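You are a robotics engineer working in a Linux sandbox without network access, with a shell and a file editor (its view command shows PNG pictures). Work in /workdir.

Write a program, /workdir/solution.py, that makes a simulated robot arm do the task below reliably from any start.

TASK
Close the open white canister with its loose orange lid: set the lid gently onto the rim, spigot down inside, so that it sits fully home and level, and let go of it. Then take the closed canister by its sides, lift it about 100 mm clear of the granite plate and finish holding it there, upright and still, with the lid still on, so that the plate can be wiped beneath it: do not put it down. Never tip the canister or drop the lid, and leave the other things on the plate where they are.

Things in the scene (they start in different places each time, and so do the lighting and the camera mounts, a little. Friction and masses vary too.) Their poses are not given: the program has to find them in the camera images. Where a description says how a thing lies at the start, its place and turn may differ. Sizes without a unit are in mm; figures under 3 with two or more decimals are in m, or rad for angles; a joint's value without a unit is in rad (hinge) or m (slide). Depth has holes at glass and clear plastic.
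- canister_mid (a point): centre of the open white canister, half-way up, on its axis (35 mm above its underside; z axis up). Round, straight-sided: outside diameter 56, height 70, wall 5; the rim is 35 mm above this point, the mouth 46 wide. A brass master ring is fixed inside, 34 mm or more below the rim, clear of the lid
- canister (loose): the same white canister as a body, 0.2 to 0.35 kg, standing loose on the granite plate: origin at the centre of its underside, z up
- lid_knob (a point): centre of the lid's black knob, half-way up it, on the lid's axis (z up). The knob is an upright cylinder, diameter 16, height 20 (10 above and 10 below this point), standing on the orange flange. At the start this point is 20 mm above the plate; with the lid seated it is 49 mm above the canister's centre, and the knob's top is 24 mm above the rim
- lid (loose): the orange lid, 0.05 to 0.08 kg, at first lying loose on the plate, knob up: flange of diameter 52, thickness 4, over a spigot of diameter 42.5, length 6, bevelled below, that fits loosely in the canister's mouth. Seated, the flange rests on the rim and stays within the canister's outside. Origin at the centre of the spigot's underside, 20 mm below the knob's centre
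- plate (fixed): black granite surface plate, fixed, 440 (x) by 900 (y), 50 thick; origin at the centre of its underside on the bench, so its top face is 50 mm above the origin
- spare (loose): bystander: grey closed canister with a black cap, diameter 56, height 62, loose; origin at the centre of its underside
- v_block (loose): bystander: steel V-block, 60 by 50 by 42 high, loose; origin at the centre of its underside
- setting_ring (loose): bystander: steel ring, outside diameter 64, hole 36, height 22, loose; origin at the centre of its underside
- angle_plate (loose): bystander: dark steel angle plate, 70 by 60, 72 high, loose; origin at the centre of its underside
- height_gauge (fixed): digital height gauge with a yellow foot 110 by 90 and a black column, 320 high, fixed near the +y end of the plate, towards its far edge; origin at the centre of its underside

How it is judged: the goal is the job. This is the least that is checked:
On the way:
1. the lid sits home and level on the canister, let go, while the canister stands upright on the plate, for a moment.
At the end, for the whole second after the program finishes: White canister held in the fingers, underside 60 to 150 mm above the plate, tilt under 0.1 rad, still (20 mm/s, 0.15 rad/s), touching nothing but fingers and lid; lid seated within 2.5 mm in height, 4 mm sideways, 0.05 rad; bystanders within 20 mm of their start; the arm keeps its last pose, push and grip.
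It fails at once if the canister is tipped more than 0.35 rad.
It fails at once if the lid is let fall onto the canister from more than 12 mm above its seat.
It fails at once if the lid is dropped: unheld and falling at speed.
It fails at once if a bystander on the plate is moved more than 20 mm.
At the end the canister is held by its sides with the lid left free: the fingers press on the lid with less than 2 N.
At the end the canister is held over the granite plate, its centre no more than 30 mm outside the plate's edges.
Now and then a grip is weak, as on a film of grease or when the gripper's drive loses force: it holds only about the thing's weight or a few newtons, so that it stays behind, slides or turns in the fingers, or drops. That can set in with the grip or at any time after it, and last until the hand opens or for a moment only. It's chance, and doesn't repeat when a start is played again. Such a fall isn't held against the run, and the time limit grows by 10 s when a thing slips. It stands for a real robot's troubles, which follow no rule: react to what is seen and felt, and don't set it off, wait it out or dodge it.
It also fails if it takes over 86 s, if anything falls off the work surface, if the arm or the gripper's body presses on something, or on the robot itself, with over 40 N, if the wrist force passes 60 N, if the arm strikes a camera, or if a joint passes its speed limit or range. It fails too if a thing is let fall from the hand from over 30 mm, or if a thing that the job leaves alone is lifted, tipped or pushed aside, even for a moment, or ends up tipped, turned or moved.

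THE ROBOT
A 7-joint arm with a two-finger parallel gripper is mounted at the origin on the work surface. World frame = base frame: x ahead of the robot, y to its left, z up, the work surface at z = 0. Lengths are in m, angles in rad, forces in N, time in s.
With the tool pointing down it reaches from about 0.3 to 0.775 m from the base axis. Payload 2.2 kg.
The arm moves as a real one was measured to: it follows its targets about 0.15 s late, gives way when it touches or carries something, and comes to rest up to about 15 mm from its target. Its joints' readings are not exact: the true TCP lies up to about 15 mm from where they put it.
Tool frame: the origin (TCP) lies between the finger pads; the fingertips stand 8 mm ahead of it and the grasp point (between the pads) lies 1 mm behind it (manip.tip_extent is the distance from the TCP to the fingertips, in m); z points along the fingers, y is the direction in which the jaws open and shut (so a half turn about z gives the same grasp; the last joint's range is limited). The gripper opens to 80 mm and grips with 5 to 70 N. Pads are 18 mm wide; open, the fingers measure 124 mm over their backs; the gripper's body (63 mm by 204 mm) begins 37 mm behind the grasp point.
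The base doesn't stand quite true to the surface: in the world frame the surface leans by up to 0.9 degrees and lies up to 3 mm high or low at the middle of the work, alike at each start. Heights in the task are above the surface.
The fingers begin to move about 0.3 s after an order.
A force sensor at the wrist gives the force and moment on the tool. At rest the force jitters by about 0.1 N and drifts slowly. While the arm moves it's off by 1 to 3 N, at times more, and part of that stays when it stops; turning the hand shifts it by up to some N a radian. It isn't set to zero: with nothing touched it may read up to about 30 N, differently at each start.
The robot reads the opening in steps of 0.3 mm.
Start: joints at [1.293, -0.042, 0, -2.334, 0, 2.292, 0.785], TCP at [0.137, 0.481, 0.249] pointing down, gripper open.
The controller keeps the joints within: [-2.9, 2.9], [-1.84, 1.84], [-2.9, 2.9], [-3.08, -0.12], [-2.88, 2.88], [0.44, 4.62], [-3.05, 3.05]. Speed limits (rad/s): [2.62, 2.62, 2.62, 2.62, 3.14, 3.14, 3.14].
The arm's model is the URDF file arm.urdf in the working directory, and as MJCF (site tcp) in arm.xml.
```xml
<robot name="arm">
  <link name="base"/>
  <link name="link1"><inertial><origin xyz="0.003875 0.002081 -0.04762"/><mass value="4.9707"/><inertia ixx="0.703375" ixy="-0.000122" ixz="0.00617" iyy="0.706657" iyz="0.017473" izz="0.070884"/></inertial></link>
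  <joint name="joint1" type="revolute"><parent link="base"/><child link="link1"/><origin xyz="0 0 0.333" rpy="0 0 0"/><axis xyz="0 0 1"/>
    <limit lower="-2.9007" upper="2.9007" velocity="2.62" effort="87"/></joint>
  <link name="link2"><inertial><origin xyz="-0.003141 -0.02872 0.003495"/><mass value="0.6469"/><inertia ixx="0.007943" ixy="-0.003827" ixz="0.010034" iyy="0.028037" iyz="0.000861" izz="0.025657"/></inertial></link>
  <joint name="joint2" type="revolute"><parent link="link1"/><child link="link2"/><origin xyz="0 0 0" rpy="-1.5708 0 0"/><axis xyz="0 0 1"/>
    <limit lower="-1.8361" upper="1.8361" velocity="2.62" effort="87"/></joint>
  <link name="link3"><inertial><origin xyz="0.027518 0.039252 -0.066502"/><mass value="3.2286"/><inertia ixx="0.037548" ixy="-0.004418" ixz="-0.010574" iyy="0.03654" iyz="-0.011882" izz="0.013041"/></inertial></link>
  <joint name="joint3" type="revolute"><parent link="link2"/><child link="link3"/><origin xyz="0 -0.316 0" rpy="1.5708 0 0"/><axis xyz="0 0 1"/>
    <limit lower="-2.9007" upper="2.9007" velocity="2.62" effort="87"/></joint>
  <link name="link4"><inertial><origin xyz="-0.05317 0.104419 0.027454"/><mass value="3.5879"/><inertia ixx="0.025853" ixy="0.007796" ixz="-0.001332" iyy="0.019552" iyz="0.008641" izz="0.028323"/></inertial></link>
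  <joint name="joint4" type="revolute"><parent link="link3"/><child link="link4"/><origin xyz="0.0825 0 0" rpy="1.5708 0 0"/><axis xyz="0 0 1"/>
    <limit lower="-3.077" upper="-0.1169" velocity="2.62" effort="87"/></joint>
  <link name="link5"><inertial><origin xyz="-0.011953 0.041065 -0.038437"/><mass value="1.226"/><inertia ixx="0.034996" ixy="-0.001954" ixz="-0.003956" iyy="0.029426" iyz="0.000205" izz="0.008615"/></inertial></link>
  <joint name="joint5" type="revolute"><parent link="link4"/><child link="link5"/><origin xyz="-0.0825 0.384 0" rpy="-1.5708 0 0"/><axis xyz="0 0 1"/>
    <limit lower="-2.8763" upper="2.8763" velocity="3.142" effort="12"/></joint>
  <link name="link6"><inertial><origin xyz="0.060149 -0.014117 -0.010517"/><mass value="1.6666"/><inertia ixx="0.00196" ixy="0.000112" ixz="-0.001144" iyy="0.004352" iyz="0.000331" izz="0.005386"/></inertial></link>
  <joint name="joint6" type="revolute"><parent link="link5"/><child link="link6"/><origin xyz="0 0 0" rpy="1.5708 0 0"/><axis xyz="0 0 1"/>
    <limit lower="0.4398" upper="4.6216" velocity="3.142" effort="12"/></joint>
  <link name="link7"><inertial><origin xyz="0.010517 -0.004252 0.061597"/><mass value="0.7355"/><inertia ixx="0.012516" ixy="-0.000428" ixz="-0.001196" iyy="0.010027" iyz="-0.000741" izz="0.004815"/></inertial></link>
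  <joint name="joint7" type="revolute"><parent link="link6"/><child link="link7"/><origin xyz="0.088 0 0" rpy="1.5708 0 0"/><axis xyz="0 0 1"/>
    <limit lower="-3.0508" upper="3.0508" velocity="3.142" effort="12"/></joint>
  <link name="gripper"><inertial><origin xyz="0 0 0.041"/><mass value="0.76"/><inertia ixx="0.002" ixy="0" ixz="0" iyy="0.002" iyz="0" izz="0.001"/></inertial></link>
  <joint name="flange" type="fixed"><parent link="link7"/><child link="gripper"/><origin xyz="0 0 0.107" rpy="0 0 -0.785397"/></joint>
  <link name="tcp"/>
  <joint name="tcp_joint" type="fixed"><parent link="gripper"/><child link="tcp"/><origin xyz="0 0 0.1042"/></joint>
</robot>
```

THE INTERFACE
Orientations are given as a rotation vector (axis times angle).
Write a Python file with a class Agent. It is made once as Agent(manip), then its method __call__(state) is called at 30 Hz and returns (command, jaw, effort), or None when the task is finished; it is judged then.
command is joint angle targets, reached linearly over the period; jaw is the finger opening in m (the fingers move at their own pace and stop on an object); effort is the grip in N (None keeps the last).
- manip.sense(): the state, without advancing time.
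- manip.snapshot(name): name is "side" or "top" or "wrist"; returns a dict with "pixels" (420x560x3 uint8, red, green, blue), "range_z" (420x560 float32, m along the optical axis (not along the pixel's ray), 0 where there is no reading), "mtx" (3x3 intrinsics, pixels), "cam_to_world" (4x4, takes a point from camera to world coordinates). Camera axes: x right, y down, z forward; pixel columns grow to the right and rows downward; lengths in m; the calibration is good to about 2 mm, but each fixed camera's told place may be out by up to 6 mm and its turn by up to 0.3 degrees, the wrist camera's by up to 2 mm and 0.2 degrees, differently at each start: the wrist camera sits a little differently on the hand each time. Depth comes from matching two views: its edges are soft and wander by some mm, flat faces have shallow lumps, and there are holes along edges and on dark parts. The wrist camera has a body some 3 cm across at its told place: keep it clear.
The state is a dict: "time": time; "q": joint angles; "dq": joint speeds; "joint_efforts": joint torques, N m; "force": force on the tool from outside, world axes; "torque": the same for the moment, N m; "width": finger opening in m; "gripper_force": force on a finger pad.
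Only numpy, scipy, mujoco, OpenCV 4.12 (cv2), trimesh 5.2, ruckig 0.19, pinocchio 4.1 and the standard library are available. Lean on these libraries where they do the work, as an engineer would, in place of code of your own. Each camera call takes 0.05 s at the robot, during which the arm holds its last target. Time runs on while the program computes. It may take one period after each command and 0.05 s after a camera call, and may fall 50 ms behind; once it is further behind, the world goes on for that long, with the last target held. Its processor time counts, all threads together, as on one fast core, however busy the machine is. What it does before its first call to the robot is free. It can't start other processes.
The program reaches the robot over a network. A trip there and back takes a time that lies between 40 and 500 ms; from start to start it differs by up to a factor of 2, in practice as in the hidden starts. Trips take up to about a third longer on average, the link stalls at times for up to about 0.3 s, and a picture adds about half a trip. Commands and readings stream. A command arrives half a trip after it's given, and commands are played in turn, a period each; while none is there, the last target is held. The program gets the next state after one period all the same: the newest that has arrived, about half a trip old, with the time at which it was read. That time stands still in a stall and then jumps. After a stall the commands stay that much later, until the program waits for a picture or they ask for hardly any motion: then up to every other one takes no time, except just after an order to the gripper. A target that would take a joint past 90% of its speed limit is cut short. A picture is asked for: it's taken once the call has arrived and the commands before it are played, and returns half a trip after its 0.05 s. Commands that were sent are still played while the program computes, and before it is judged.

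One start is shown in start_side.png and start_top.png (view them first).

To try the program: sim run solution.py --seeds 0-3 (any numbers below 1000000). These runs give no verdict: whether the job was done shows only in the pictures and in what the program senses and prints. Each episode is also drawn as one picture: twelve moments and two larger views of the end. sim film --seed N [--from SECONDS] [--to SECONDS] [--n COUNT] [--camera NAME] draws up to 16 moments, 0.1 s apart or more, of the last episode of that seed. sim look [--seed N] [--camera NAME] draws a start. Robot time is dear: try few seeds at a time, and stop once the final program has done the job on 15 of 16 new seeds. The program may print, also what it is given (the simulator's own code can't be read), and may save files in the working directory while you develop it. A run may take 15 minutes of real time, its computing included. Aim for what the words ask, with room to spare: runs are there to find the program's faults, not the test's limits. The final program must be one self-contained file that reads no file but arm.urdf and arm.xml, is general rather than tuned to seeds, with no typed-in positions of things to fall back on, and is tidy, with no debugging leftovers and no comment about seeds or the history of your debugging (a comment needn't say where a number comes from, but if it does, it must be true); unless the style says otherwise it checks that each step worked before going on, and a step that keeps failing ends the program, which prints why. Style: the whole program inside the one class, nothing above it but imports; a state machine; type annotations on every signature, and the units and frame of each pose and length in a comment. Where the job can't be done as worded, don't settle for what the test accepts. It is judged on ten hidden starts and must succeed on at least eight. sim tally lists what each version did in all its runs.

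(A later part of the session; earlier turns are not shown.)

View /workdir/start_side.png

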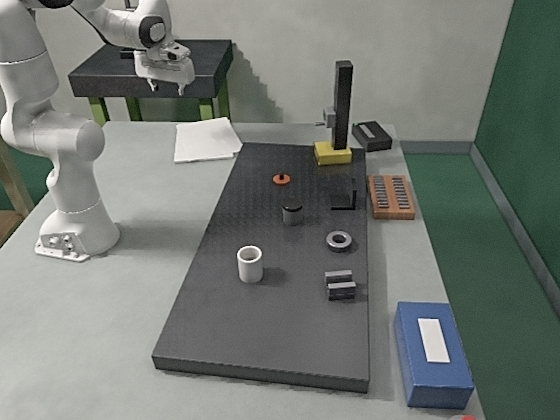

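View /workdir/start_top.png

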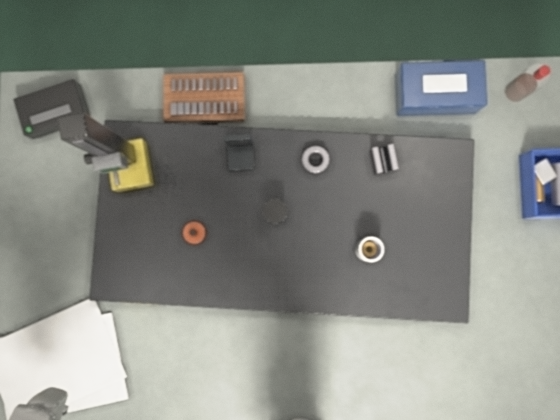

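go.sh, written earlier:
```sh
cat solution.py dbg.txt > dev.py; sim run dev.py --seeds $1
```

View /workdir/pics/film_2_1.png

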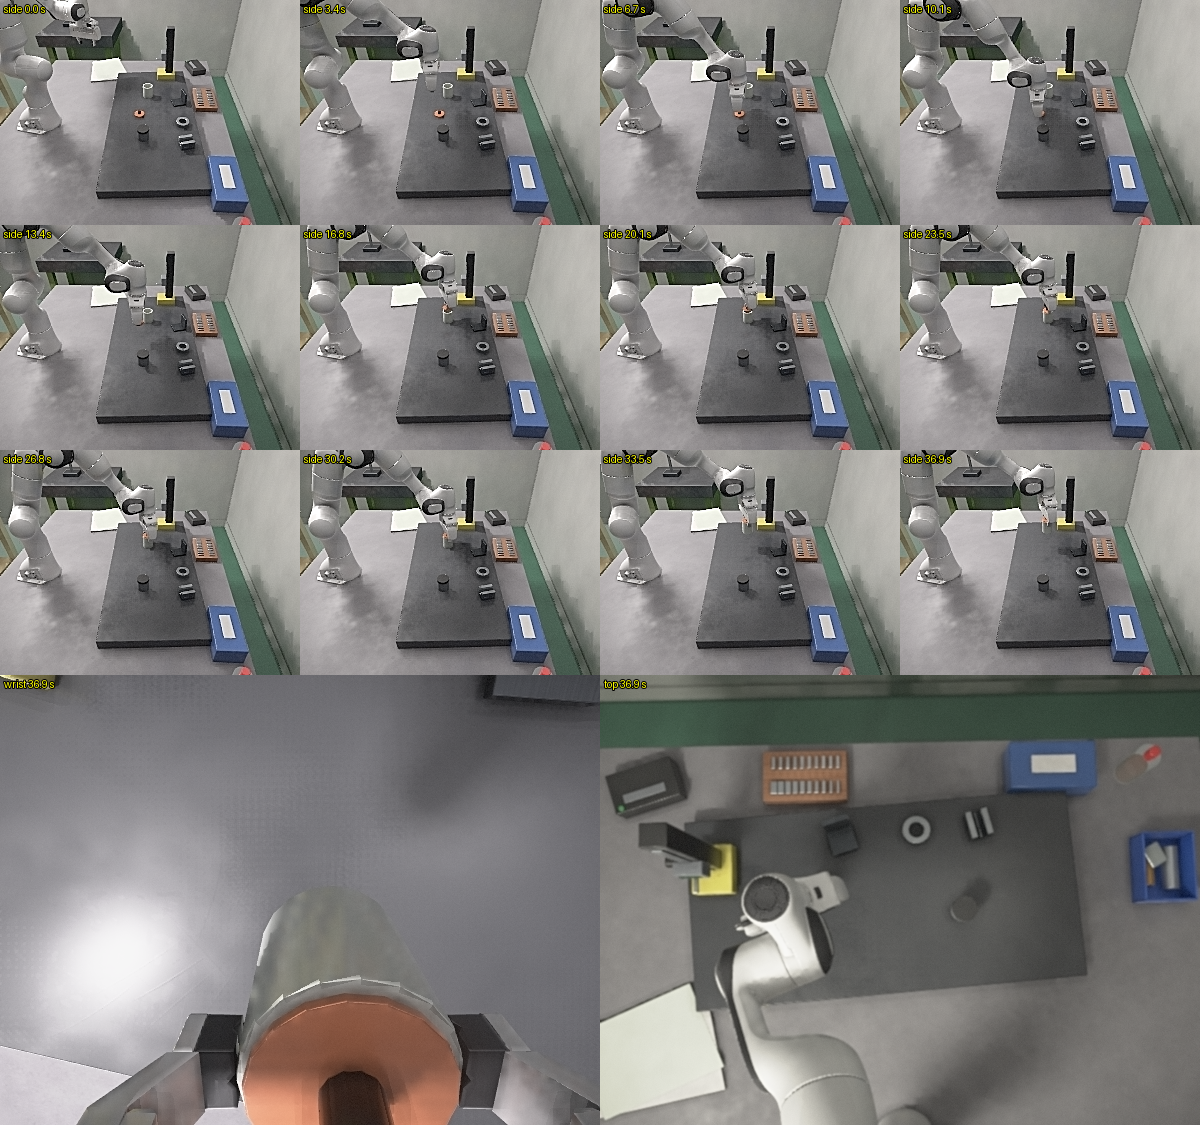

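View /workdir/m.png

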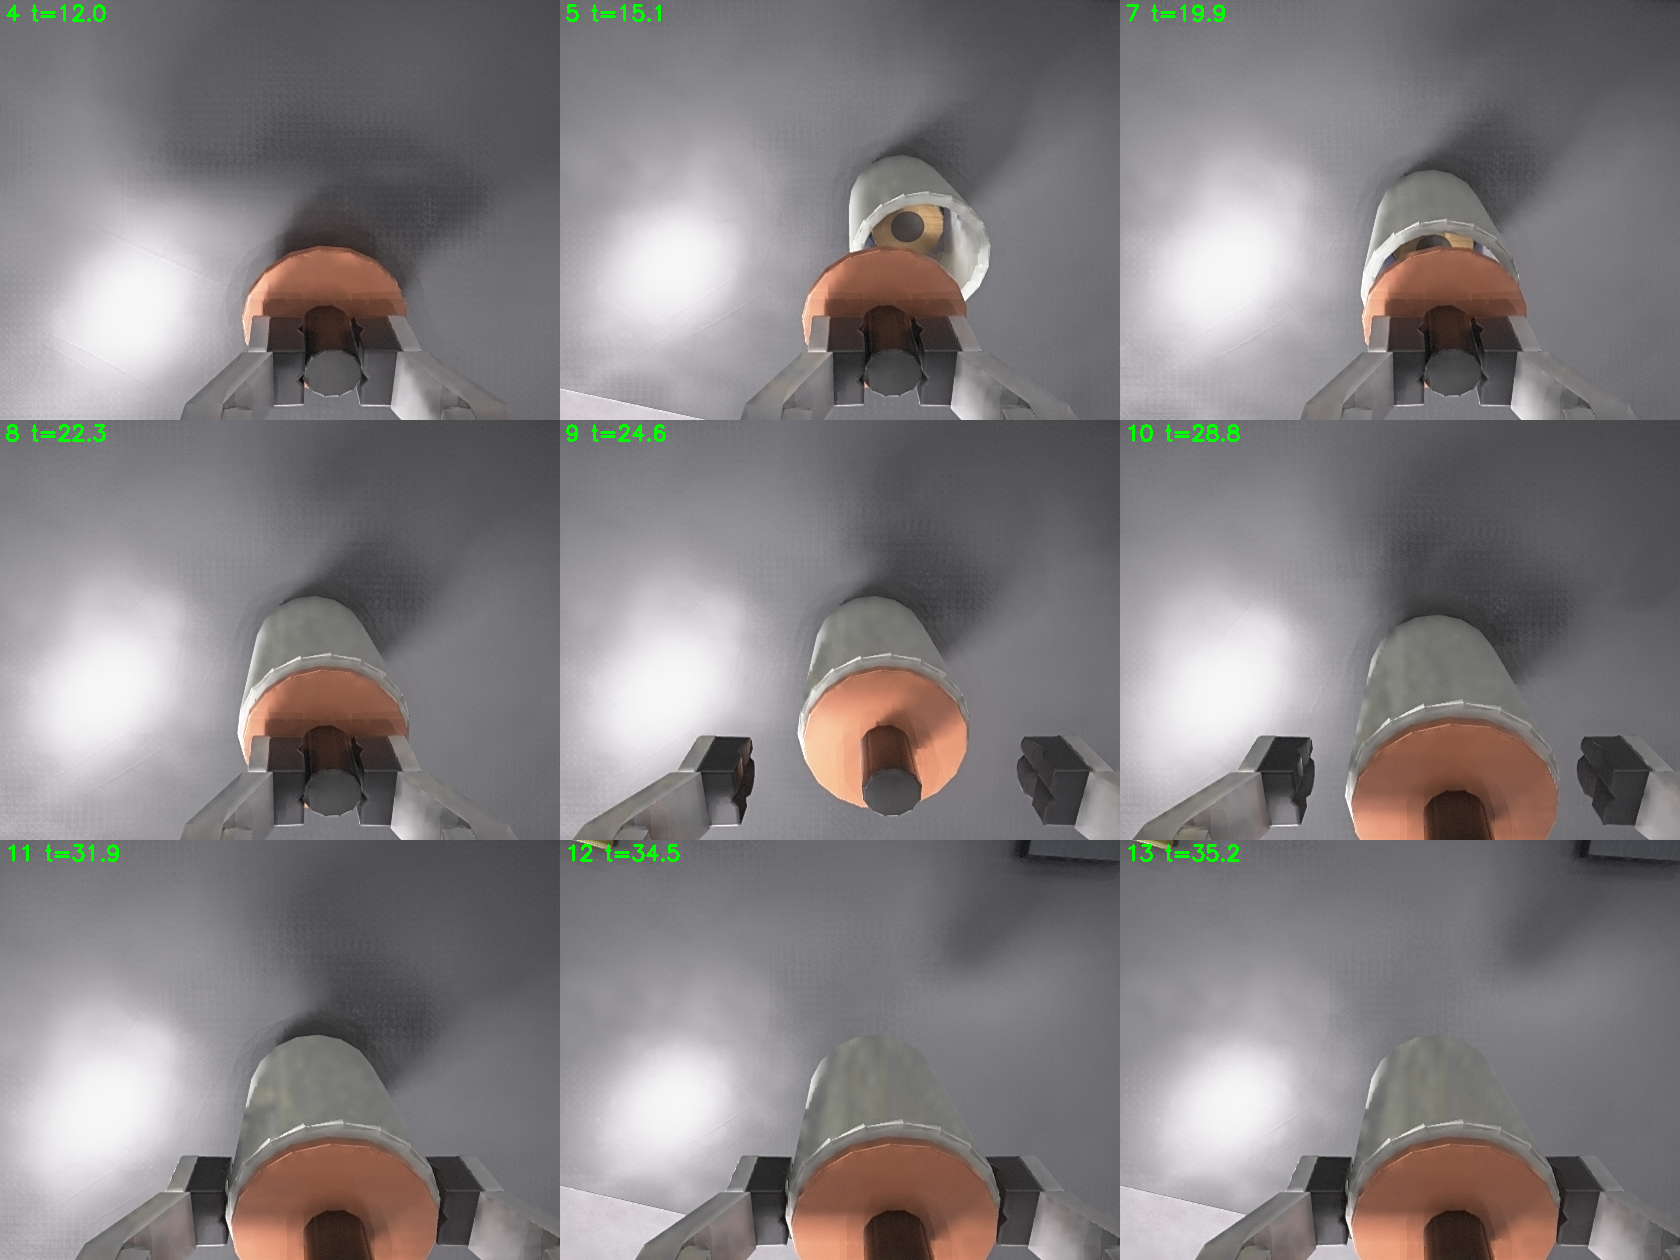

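```bash
cd /workdir; sh go.sh 2-6 > o.txt; grep -v "mv err" o.txt | cut -c1-150
```

```text
seed 2: ran (31.5 s, 0.6 s of it while the program computed)
  peaks (forces smoothed over 0.04 s; joint_speed as a share of its limit): {'wrist_N': 4.5, 'joint_speed': 0.47}
  printed:
      0.3 s  SURVEY
      0.6 s  GRASP_LID
          yaw -0.44 room 28 [ 0.44 -0.06]
          p2 lid [436.77 -66.17] h 9.9 ax [0.17 2.01] tool [  1.35   4.83 134.77] w 46.1 g 0.0 F [ -1.98  -7.33 -25.89]
          p3 lid [437.43 -66.25] h 9.9 ax [-0.38  0.05] tool [ 1.32  0.01 41.48] w 46.1 g 0.0 F [ -1.71  -7.28 -26.38]
          p4 lid [438.58 -66.3 ] h 21.6 ax [ 5.11 -1.09] tool [ 0.13 -0.75 13.11] w 15.0 g 35.0 F [ -1.97  -7.57 -27.37]
          yaw -0.31 room 37 [ 0.49 -0.16]
     13.2 s  ALIGN_LID
          p5 lid [ 492.81 -158.96] h 99.9 ax [-3.03 -8.53] tool [ 0.35 -0.75 13.1 ] w 15.0 g 35.0 F [ -2.17  -7.42 -26.98]
             can [ 487.69 -163.78] lid-can [5.12 4.82]
          p6 lid [ 485.75 -161.99] h 86.3 ax [-2.27 -8.75] tool [ 0.41 -0.76 13.09] w 15.0 g 35.0 F [ -1.82  -6.91 -26.88]
             can [ 487.7  -163.69] lid-can [-1.95  1.7 ]
          p7 lid [ 487.87 -163.79] h 84.9 ax [-2.92 -8.88] tool [ 0.49 -0.81 13.07] w 15.0 g 35.0 F [ -2.02  -7.35 -27.05]
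             can [ 487.69 -163.79] lid-can [ 0.18 -0.01]
     17.5 s  SEAT_LID
          p8 lid [ 488.18 -163.84] h 74.1 ax [ 0.29 -6.09] tool [ 0.07 -0.76 13.08] w 15.0 g 35.0 F [ -2.35  -6.79 -24.91]
             can [ 487.84 -163.81] lid-can [ 0.34 -0.03]
     19.7 s  RELEASE_LID
     21.3 s  GRASP_CANISTER
          p9 lid [ 487.94 -163.94] h 74.0 ax [ 1.32 -0.28] tool [-0.18 -0.62 11.78] w 80.1 g 0.0 F [ -1.91  -7.13 -26.49]
             can [ 487.83 -163.87] lid-can [ 0.1  -0.07]
          p10 lid [ 488.9  -164.24] h 73.9 ax [ 1.15 -0.46] tool [  0.2   -0.96 -12.58] w 80.1 g 0.0 F [ -1.96  -7.36 -25.74]
             can [ 488.09 -163.98] lid-can [ 0.81 -0.25]
     25.4 s  LIFT
          p11 lid [ 487.82 -164.5 ] h 86.1 ax [ 7.76 -3.  ] tool [ -0.19  -0.66 -12.55] w 55.1 g 60.0 F [ -2.27  -7.91 -30.55]
     29.1 s  HOLD
          p12 lid [ 487.04 -164.3 ] h 173.5 ax [-2.95 -3.64] tool [  0.12  -0.74 -12.53] w 55.1 g 60.0 F [ -1.54  -7.68 -30.03]
          p13 lid [ 486.94 -164.1 ] h 173.5 ax [-2.89 -3.14] tool [ -0.04  -0.91 -12.53] w 55.1 g 60.0 F [ -1.51  -7.58 -29.96]
     30.0 s  underside 99 mm above the plate, tilt 0.004 rad
     30.0 s  done: the closed canister is held above the plate
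    rec 710 trip 0.2583 slide [-0.81 -4.01 -0.45  0.19 -0.54 -0.49 -0.45  0.74 -0.69  0.45  2.97  1.07  0.89  0.53]
seed 3: ran (70.46 s, 0.99 s of it while the program computed)
  peaks (forces smoothed over 0.04 s; joint_speed as a share of its limit): {'wrist_N': 23.52, 'joint_speed': 0.39}
  printed:
      0.2 s  SURVEY
      0.6 s  GRASP_LID
          yaw 0.17 room 21 [0.54 0.04]
          p2 lid [548.55  36.43] h 9.9 ax [-1.18  1.99] tool [  5.88   2.29 134.14] w 46.1 g 0.0 F [ 8.48 -0.89  0.17]
          p3 lid [549.03  36.23] h 9.9 ax [ 2.63 -2.01] tool [ 0.5  -0.54 42.87] w 46.1 g 0.0 F [ 8.82 -0.6   0.56]
     10.8 s  the wrist camera does not show the lid
     10.8 s  INSPECT
     14.3 s  PARK
     17.7 s  SURVEY
     18.1 s  GRASP_LID
          yaw 0.07 room 23 [0.54 0.04]
          p7 lid [545.27  37.65] h 9.8 ax [-2.92 -0.76] tool [  4.02  -1.08 140.1 ] w 46.1 g 0.0 F [ 8.8  -1.09  0.55]
          p8 lid [547.29  37.07] h 2.6 ax [-282.64   33.82] tool [ 1.48  0.32 50.25] w 46.1 g 0.0 F [ 8.69 -0.77  0.28]
          p9 lid [540.1   37.94] h 15.0 ax [26.32 35.72] tool [-2.21 -1.05  8.85] w 15.0 g 39.1 F [ 8.9  -1.07  0.02]
          yaw 0.21 room 46 [0.62 0.13]
     34.9 s  ALIGN_LID
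          p10 lid [606.6  123.85] h 101.2 ax [-531.25 -172.78] tool [-21.01   9.69   1.76] w 15.0 g 39.1 F [ 9.01 -0.81 -0.43]
             can [622.28 132.01] lid-can [-15.68  -8.15]
          p11 lid [640.38 143.78] h 80.7 ax [755.29 194.44] tool [-2.55 -0.96  9.  ] w 15.0 g 39.8 F [ 7.75 -2.32 22.43]
             can [639.98 142.52] lid-can [0.4  1.26]
          p12 lid [631.37 140.22] h 84.4 ax [-10.94  14.05] tool [-1.99 -1.02  8.6 ] w 15.0 g 49.3 F [ 9.06 -0.82  0.18]
             can [637.85 142.96] lid-can [-6.47 -2.74]
          p13 lid [639.33 142.84] h 80.1 ax [-3.23 -2.54] tool [-1.99 -0.92  8.56] w 15.0 g 49.7 F [ 8.54 -0.96  1.65]
             can [645.85 143.69] lid-can [-6.52 -0.85]
          p14 lid [645.65 143.62] h 84.7 ax [-12.02  -5.02] tool [-1.88 -1.08  8.71] w 15.0 g 49.2 F [ 8.62 -0.84 -0.04]
             can [645.98 143.44] lid-can [-0.33  0.17]
     54.0 s  SEAT_LID
          p15 lid [645.74 143.48] h 74.1 ax [-0.18 -2.87] tool [-2.21 -1.    8.5 ] w 15.0 g 49.8 F [ 8.19 -1.14  1.79]
             can [646.02 143.31] lid-can [-0.28  0.17]
     56.2 s  RELEASE_LID
     57.8 s  GRASP_CANISTER
          p16 lid [645.71 143.26] h 73.8 ax [-0.12  0.14] tool [-2.   -0.79  7.2 ] w 80.1 g 0.0 F [ 8.99 -0.99  1.03]
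             can [646.02 143.21] lid-can [-0.31  0.05]
          p17 lid [647.25 141.23] h 73.9 ax [ 0.53 -0.37] tool [ -0.03   1.17 -12.  ] w 80.1 g 0.0 F [ 9.07 -0.92  0.45]
             can [646.8  141.03] lid-can [0.45 0.2 ]
          p18 lid [647.22 141.12] h 73.9 ax [0.32 0.31] tool [  0.39  -1.63 -12.36] w 80.1 g 0.0 F [ 8.5  -0.94  0.57]
             can [646.77 140.99] lid-can [0.46 0.14]
     64.4 s  LIFT
          p19 lid [646.71 139.56] h 86.8 ax [5.12 1.97] tool [  0.36  -0.45 -12.32] w 55.7 g 60.0 F [ 9.04 -0.9  -3.47]
     68.0 s  HOLD
          p20 lid [646.07 139.66] h 173.2 ax [-0.07 -1.77] tool [  0.21  -0.43 -12.31] w 55.7 g 60.0 F [ 8.88 -0.86 -3.26]
          p21 lid [646.21 139.63] h 173.2 ax [ 0.95 -1.7 ] tool [  0.34  -0.38 -12.31] w 55.7 g 60.0 F [ 8.94 -0.88 -3.33]
     69.0 s  underside 99 mm above the plate, tilt 0.002 rad
     69.0 s  done: the closed canister is held above the plate
    rec 8640 trip 0.225 slide [-0.7  -5.11 -0.45 -0.25 -0.51 -0.51 -0.45  0.58 -1.16  0.45  3.14  1.08  0.99  0.57]
seed 4: ran (32.58 s, 0.61 s of it while the program computed)
  peaks (forces smoothed over 0.04 s; joint_speed as a share of its limit): {'wrist_N': 3.8, 'joint_speed': 0.32}
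  printed:
      0.2 s  SURVEY
      0.6 s  GRASP_LID
          yaw 0.33 room 36 [0.61 0.21]
          p2 lid [613.58 201.59] h 9.9 ax [0.97 1.87] tool [  6.84   7.68 137.86] w 46.1 g 0.0 F [-20.7    0.1   -6.34]
          p3 lid [614.14 201.1 ] h 9.9 ax [-0.78 -0.6 ] tool [ 0.55  1.49 42.65] w 46.1 g 0.0 F [-21.38   0.12  -6.67]
          p4 lid [614.53 202.08] h 20.8 ax [9.93 3.55] tool [ 0.64 -1.03 12.41] w 15.0 g 35.0 F [-21.53   0.01  -7.28]
          yaw -0.31 room 43 [ 0.53 -0.17]
     13.5 s  ALIGN_LID
          p5 lid [ 529.71 -168.83] h 101.9 ax [ -1.28 -10.03] tool [ 0.89 -1.17 12.44] w 15.0 g 35.0 F [-20.52   1.27  -6.93]
             can [ 536.82 -176.88] lid-can [-7.1   8.05]
          p6 lid [ 537.22 -177.51] h 91.8 ax [  1.92 -10.44] tool [ 0.84 -1.25 12.43] w 15.0 g 35.0 F [-20.62   0.54  -7.25]
             can [ 536.54 -177.45] lid-can [ 0.68 -0.06]
          p7 lid [ 536.36 -177.24] h 85.3 ax [ 1.29 -9.54] tool [ 0.81 -1.18 12.43] w 15.0 g 35.0 F [-21.08   0.7   -7.22]
             can [ 536.67 -177.41] lid-can [-0.31  0.17]
     17.8 s  SEAT_LID
          p8 lid [ 537.02 -177.41] h 74.1 ax [-0.01 -6.62] tool [ 0.57 -1.14 12.41] w 15.0 g 35.0 F [-20.83   1.55  -4.46]
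             can [ 536.68 -177.53] lid-can [0.34 0.12]
     20.0 s  RELEASE_LID
     21.6 s  GRASP_CANISTER
          p9 lid [ 536.74 -177.33] h 74.2 ax [11.11 17.64] tool [ 0.51 -1.16 11.88] w 80.1 g 0.0 F [-21.08   1.04  -6.3 ]
             can [ 536.75 -177.51] lid-can [-0.01  0.18]
          p10 lid [ 537.47 -177.66] h 74.0 ax [5.22 0.15] tool [  0.35  -1.12 -12.58] w 80.1 g 0.0 F [-20.96   0.86  -6.39]
             can [ 537.03 -177.6 ] lid-can [ 0.44 -0.06]
     26.5 s  LIFT
          p11 lid [ 537.07 -177.6 ] h 88.6 ax [ 8.27 -0.15] tool [  0.51  -0.91 -12.57] w 55.4 g 60.0 F [-20.63   0.63  -9.66]
     30.1 s  HOLD
          p12 lid [ 536.53 -177.19] h 173.2 ax [-0.73 -2.  ] tool [  1.09  -1.09 -12.5 ] w 55.4 g 60.0 F [-20.75   0.62 -10.26]
          p13 lid [ 536.28 -177.13] h 173.3 ax [ 1.82 -2.07] tool [  0.84  -1.07 -12.54] w 55.4 g 60.0 F [-20.68   0.73 -10.21]
     31.1 s  underside 99 mm above the plate, tilt 0.003 rad
     31.1 s  done: the closed canister is held above the plate
    rec 21497 trip 0.2417 slide [-0.49 -3.9  -0.45 -0.12 -0.53 -0.57 -0.45  0.75 -0.47  0.45  2.65  1.07  0.88  0.53]
seed 5: ran (40.62 s, 0.65 s of it while the program computed)
  peaks (forces smoothed over 0.04 s; joint_speed as a share of its limit): {'wrist_N': 3.69, 'joint_speed': 0.45}
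  printed:
      0.5 s  SURVEY
      1.0 s  GRASP_LID
          yaw -0.14 room 31 [ 0.53 -0.13]
          p2 lid [ 539.4  -140.26] h 9.9 ax [2.55 0.82] tool [  9.19   7.88 133.37] w 46.1 g 0.0 F [  6.48 -22.71  -4.04]
          p3 lid [ 540.23 -140.77] h 9.9 ax [-0.68  0.23] tool [ 0.74  1.11 42.78] w 46.1 g 0.0 F [  6.14 -22.43  -4.46]
          p4 lid [ 540.62 -140.44] h 21.2 ax [ 8.08 -1.24] tool [ 0.68 -0.59 12.71] w 15.0 g 35.0 F [  6.   -22.45  -4.85]
          yaw 0.49 room 71 [0.51 0.27]
     16.4 s  ALIGN_LID
          p5 lid [505.44 274.07] h 108.9 ax [13.93  6.12] tool [ 0.54 -0.53 12.73] w 15.0 g 35.0 F [  5.69 -22.12  -4.91]
             can [513.44 267.57] lid-can [-8.01  6.49]
          p6 lid [513.07 266.76] h 91.3 ax [-0.62  0.2 ] tool [ 0.74 -0.67 12.76] w 15.0 g 35.0 F [  5.36 -22.24  -4.6 ]
             can [513.48 267.33] lid-can [-0.41 -0.57]
          p7 lid [513.67 267.07] h 85.0 ax [-1.68  1.8 ] tool [ 0.59 -0.55 12.74] w 15.0 g 35.0 F [  5.67 -21.76  -4.55]
             can [513.48 267.34] lid-can [ 0.19 -0.27]
     22.8 s  SEAT_LID
          p8 lid [513.79 267.36] h 73.8 ax [2.58 0.79] tool [ 0.29 -0.56 12.75] w 15.0 g 35.0 F [  5.19 -22.32  -2.99]
             can [513.55 267.23] lid-can [0.24 0.13]
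     25.5 s  RELEASE_LID
     27.2 s  GRASP_CANISTER
          p9 lid [513.65 267.24] h 73.7 ax [ 0.55 -0.02] tool [ 0.17 -0.49 11.47] w 80.1 g 0.0 F [  5.37 -21.87  -4.13]
             can [513.56 267.22] lid-can [0.08 0.01]
          p10 lid [514.11 267.37] h 73.8 ax [0.84 0.67] tool [ -0.14  -0.44 -12.21] w 80.1 g 0.0 F [  5.24 -21.91  -4.15]
             can [513.63 267.13] lid-can [0.48 0.24]
     33.3 s  LIFT
          p11 lid [513.51 266.74] h 87.0 ax [5.04 2.09] tool [ -0.29  -0.38 -12.19] w 54.2 g 59.9 F [  5.39 -21.79  -7.4 ]
     37.7 s  HOLD
          p12 lid [512.7  266.28] h 173.7 ax [-0.7  -4.08] tool [ -0.31  -0.33 -12.17] w 54.2 g 59.9 F [  5.15 -22.    -7.28]
          p13 lid [512.77 266.21] h 173.7 ax [-0.63 -3.77] tool [ -0.29  -0.23 -12.18] w 54.2 g 59.9 F [  5.23 -22.05  -7.31]
     39.0 s  underside 100 mm above the plate, tilt 0.004 rad
     39.0 s  done: the closed canister is held above the plate
    rec 4215 trip 0.4667 slide [-1.17 -4.02 -0.45  0.25 -0.51 -0.58 -0.45  0.49 -0.78  0.45  2.66  1.08  0.86  0.53]
seed 6: ran (30.19 s, 0.5 s of it while the program computed)
  peaks (forces smoothed over 0.04 s; joint_speed as a share of its limit): {'wrist_N': 4.52, 'joint_speed': 0.48}
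  printed:
      0.2 s  SURVEY
      0.6 s  GRASP_LID
          yaw -0.16 room 57 [ 0.43 -0.07]
          p2 lid [437.75 -71.88] h 9.9 ax [-2.86  0.64] tool [  7.66   0.37 133.47] w 46.1 g 0.0 F [-8.61 22.04  2.48]
          p3 lid [438.86 -71.83] h 9.9 ax [ 0.73 -1.23] tool [ 0.4  -1.52 41.84] w 46.1 g 0.0 F [-8.8  21.96  2.87]
          p4 lid [438.21 -72.33] h 22.2 ax [7.88 0.17] tool [ 0.43 -0.5  12.53] w 15.4 g 25.7 F [-8.86 21.78  2.45]
          yaw -0.67 room 33 [ 0.34 -0.27]
     13.6 s  ALIGN_LID
          p5 lid [ 342.87 -274.76] h 102.3 ax [ -7.3  -12.52] tool [ 0.49 -0.57 12.6 ] w 15.4 g 25.7 F [-9.18 20.65  2.17]
             can [ 349.57 -275.79] lid-can [-6.7   1.02]
          p6 lid [ 349.94 -276.33] h 84.8 ax [-0.08 -0.27] tool [ 0.79 -0.62 12.62] w 15.4 g 25.7 F [-8.88 21.    2.31]
             can [ 349.77 -275.97] lid-can [ 0.18 -0.36]
     15.7 s  SEAT_LID
          p7 lid [ 350.26 -276.29] h 74.1 ax [ 1.43 -0.98] tool [ 1.11 -0.64 11.82] w 15.4 g 25.7 F [-9.16 21.38  3.73]
             can [ 349.95 -276.01] lid-can [ 0.32 -0.28]
     18.0 s  RELEASE_LID
     19.6 s  GRASP_CANISTER
          p8 lid [ 349.99 -276.3 ] h 74.0 ax [ 1.54 -0.26] tool [ 1.   -0.47 11.56] w 80.1 g 0.0 F [-8.86 21.11  2.91]
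             can [ 350.01 -276.  ] lid-can [-0.02 -0.3 ]
          p9 lid [ 350.82 -276.79] h 74.0 ax [ 1.78 -1.39] tool [  0.22  -0.22 -12.67] w 80.1 g 0.0 F [-9.37 20.93  3.21]
             can [ 350.34 -276.19] lid-can [ 0.48 -0.6 ]
     23.9 s  LIFT
          p10 lid [ 349.9  -276.68] h 87.2 ax [ 5.95 -6.28] tool [ -0.02   0.12 -12.62] w 55.1 g 60.0 F [-9.16 21.02 -0.68]
     27.7 s  HOLD
          p11 lid [ 348.99 -275.6 ] h 173.2 ax [-1.28 -2.35] tool [  0.21   0.11 -12.64] w 55.1 g 60.0 F [-9.02 20.89 -0.81]
          p12 lid [ 349.02 -275.49] h 173.2 ax [-2.46 -2.46] tool [  0.17  -0.   -12.63] w 55.1 g 60.0 F [-9.03 21.   -0.6 ]
     28.7 s  underside 99 mm above the plate, tilt 0.003 rad
     28.7 s  done: the closed canister is held above the plate
    rec 9588 trip 0.25 slide [-0.85 -3.45 -0.45 -0.39 -0.54 -0.5  -0.03  0.78 -0.7   0.45  2.84  1.07  0.89  0.54]
seed 2 drawn, picture: /workdir/pics/film_7_2.png
seed 3 drawn, picture: /workdir/pics/film_7_3.png
seed 4 drawn, picture: /workdir/pics/film_7_4.png
seed 5 drawn, picture: /workdir/pics/film_7_5.png
seed 6 drawn, picture: /workdir/pics/film_7_6.png
5 run
```

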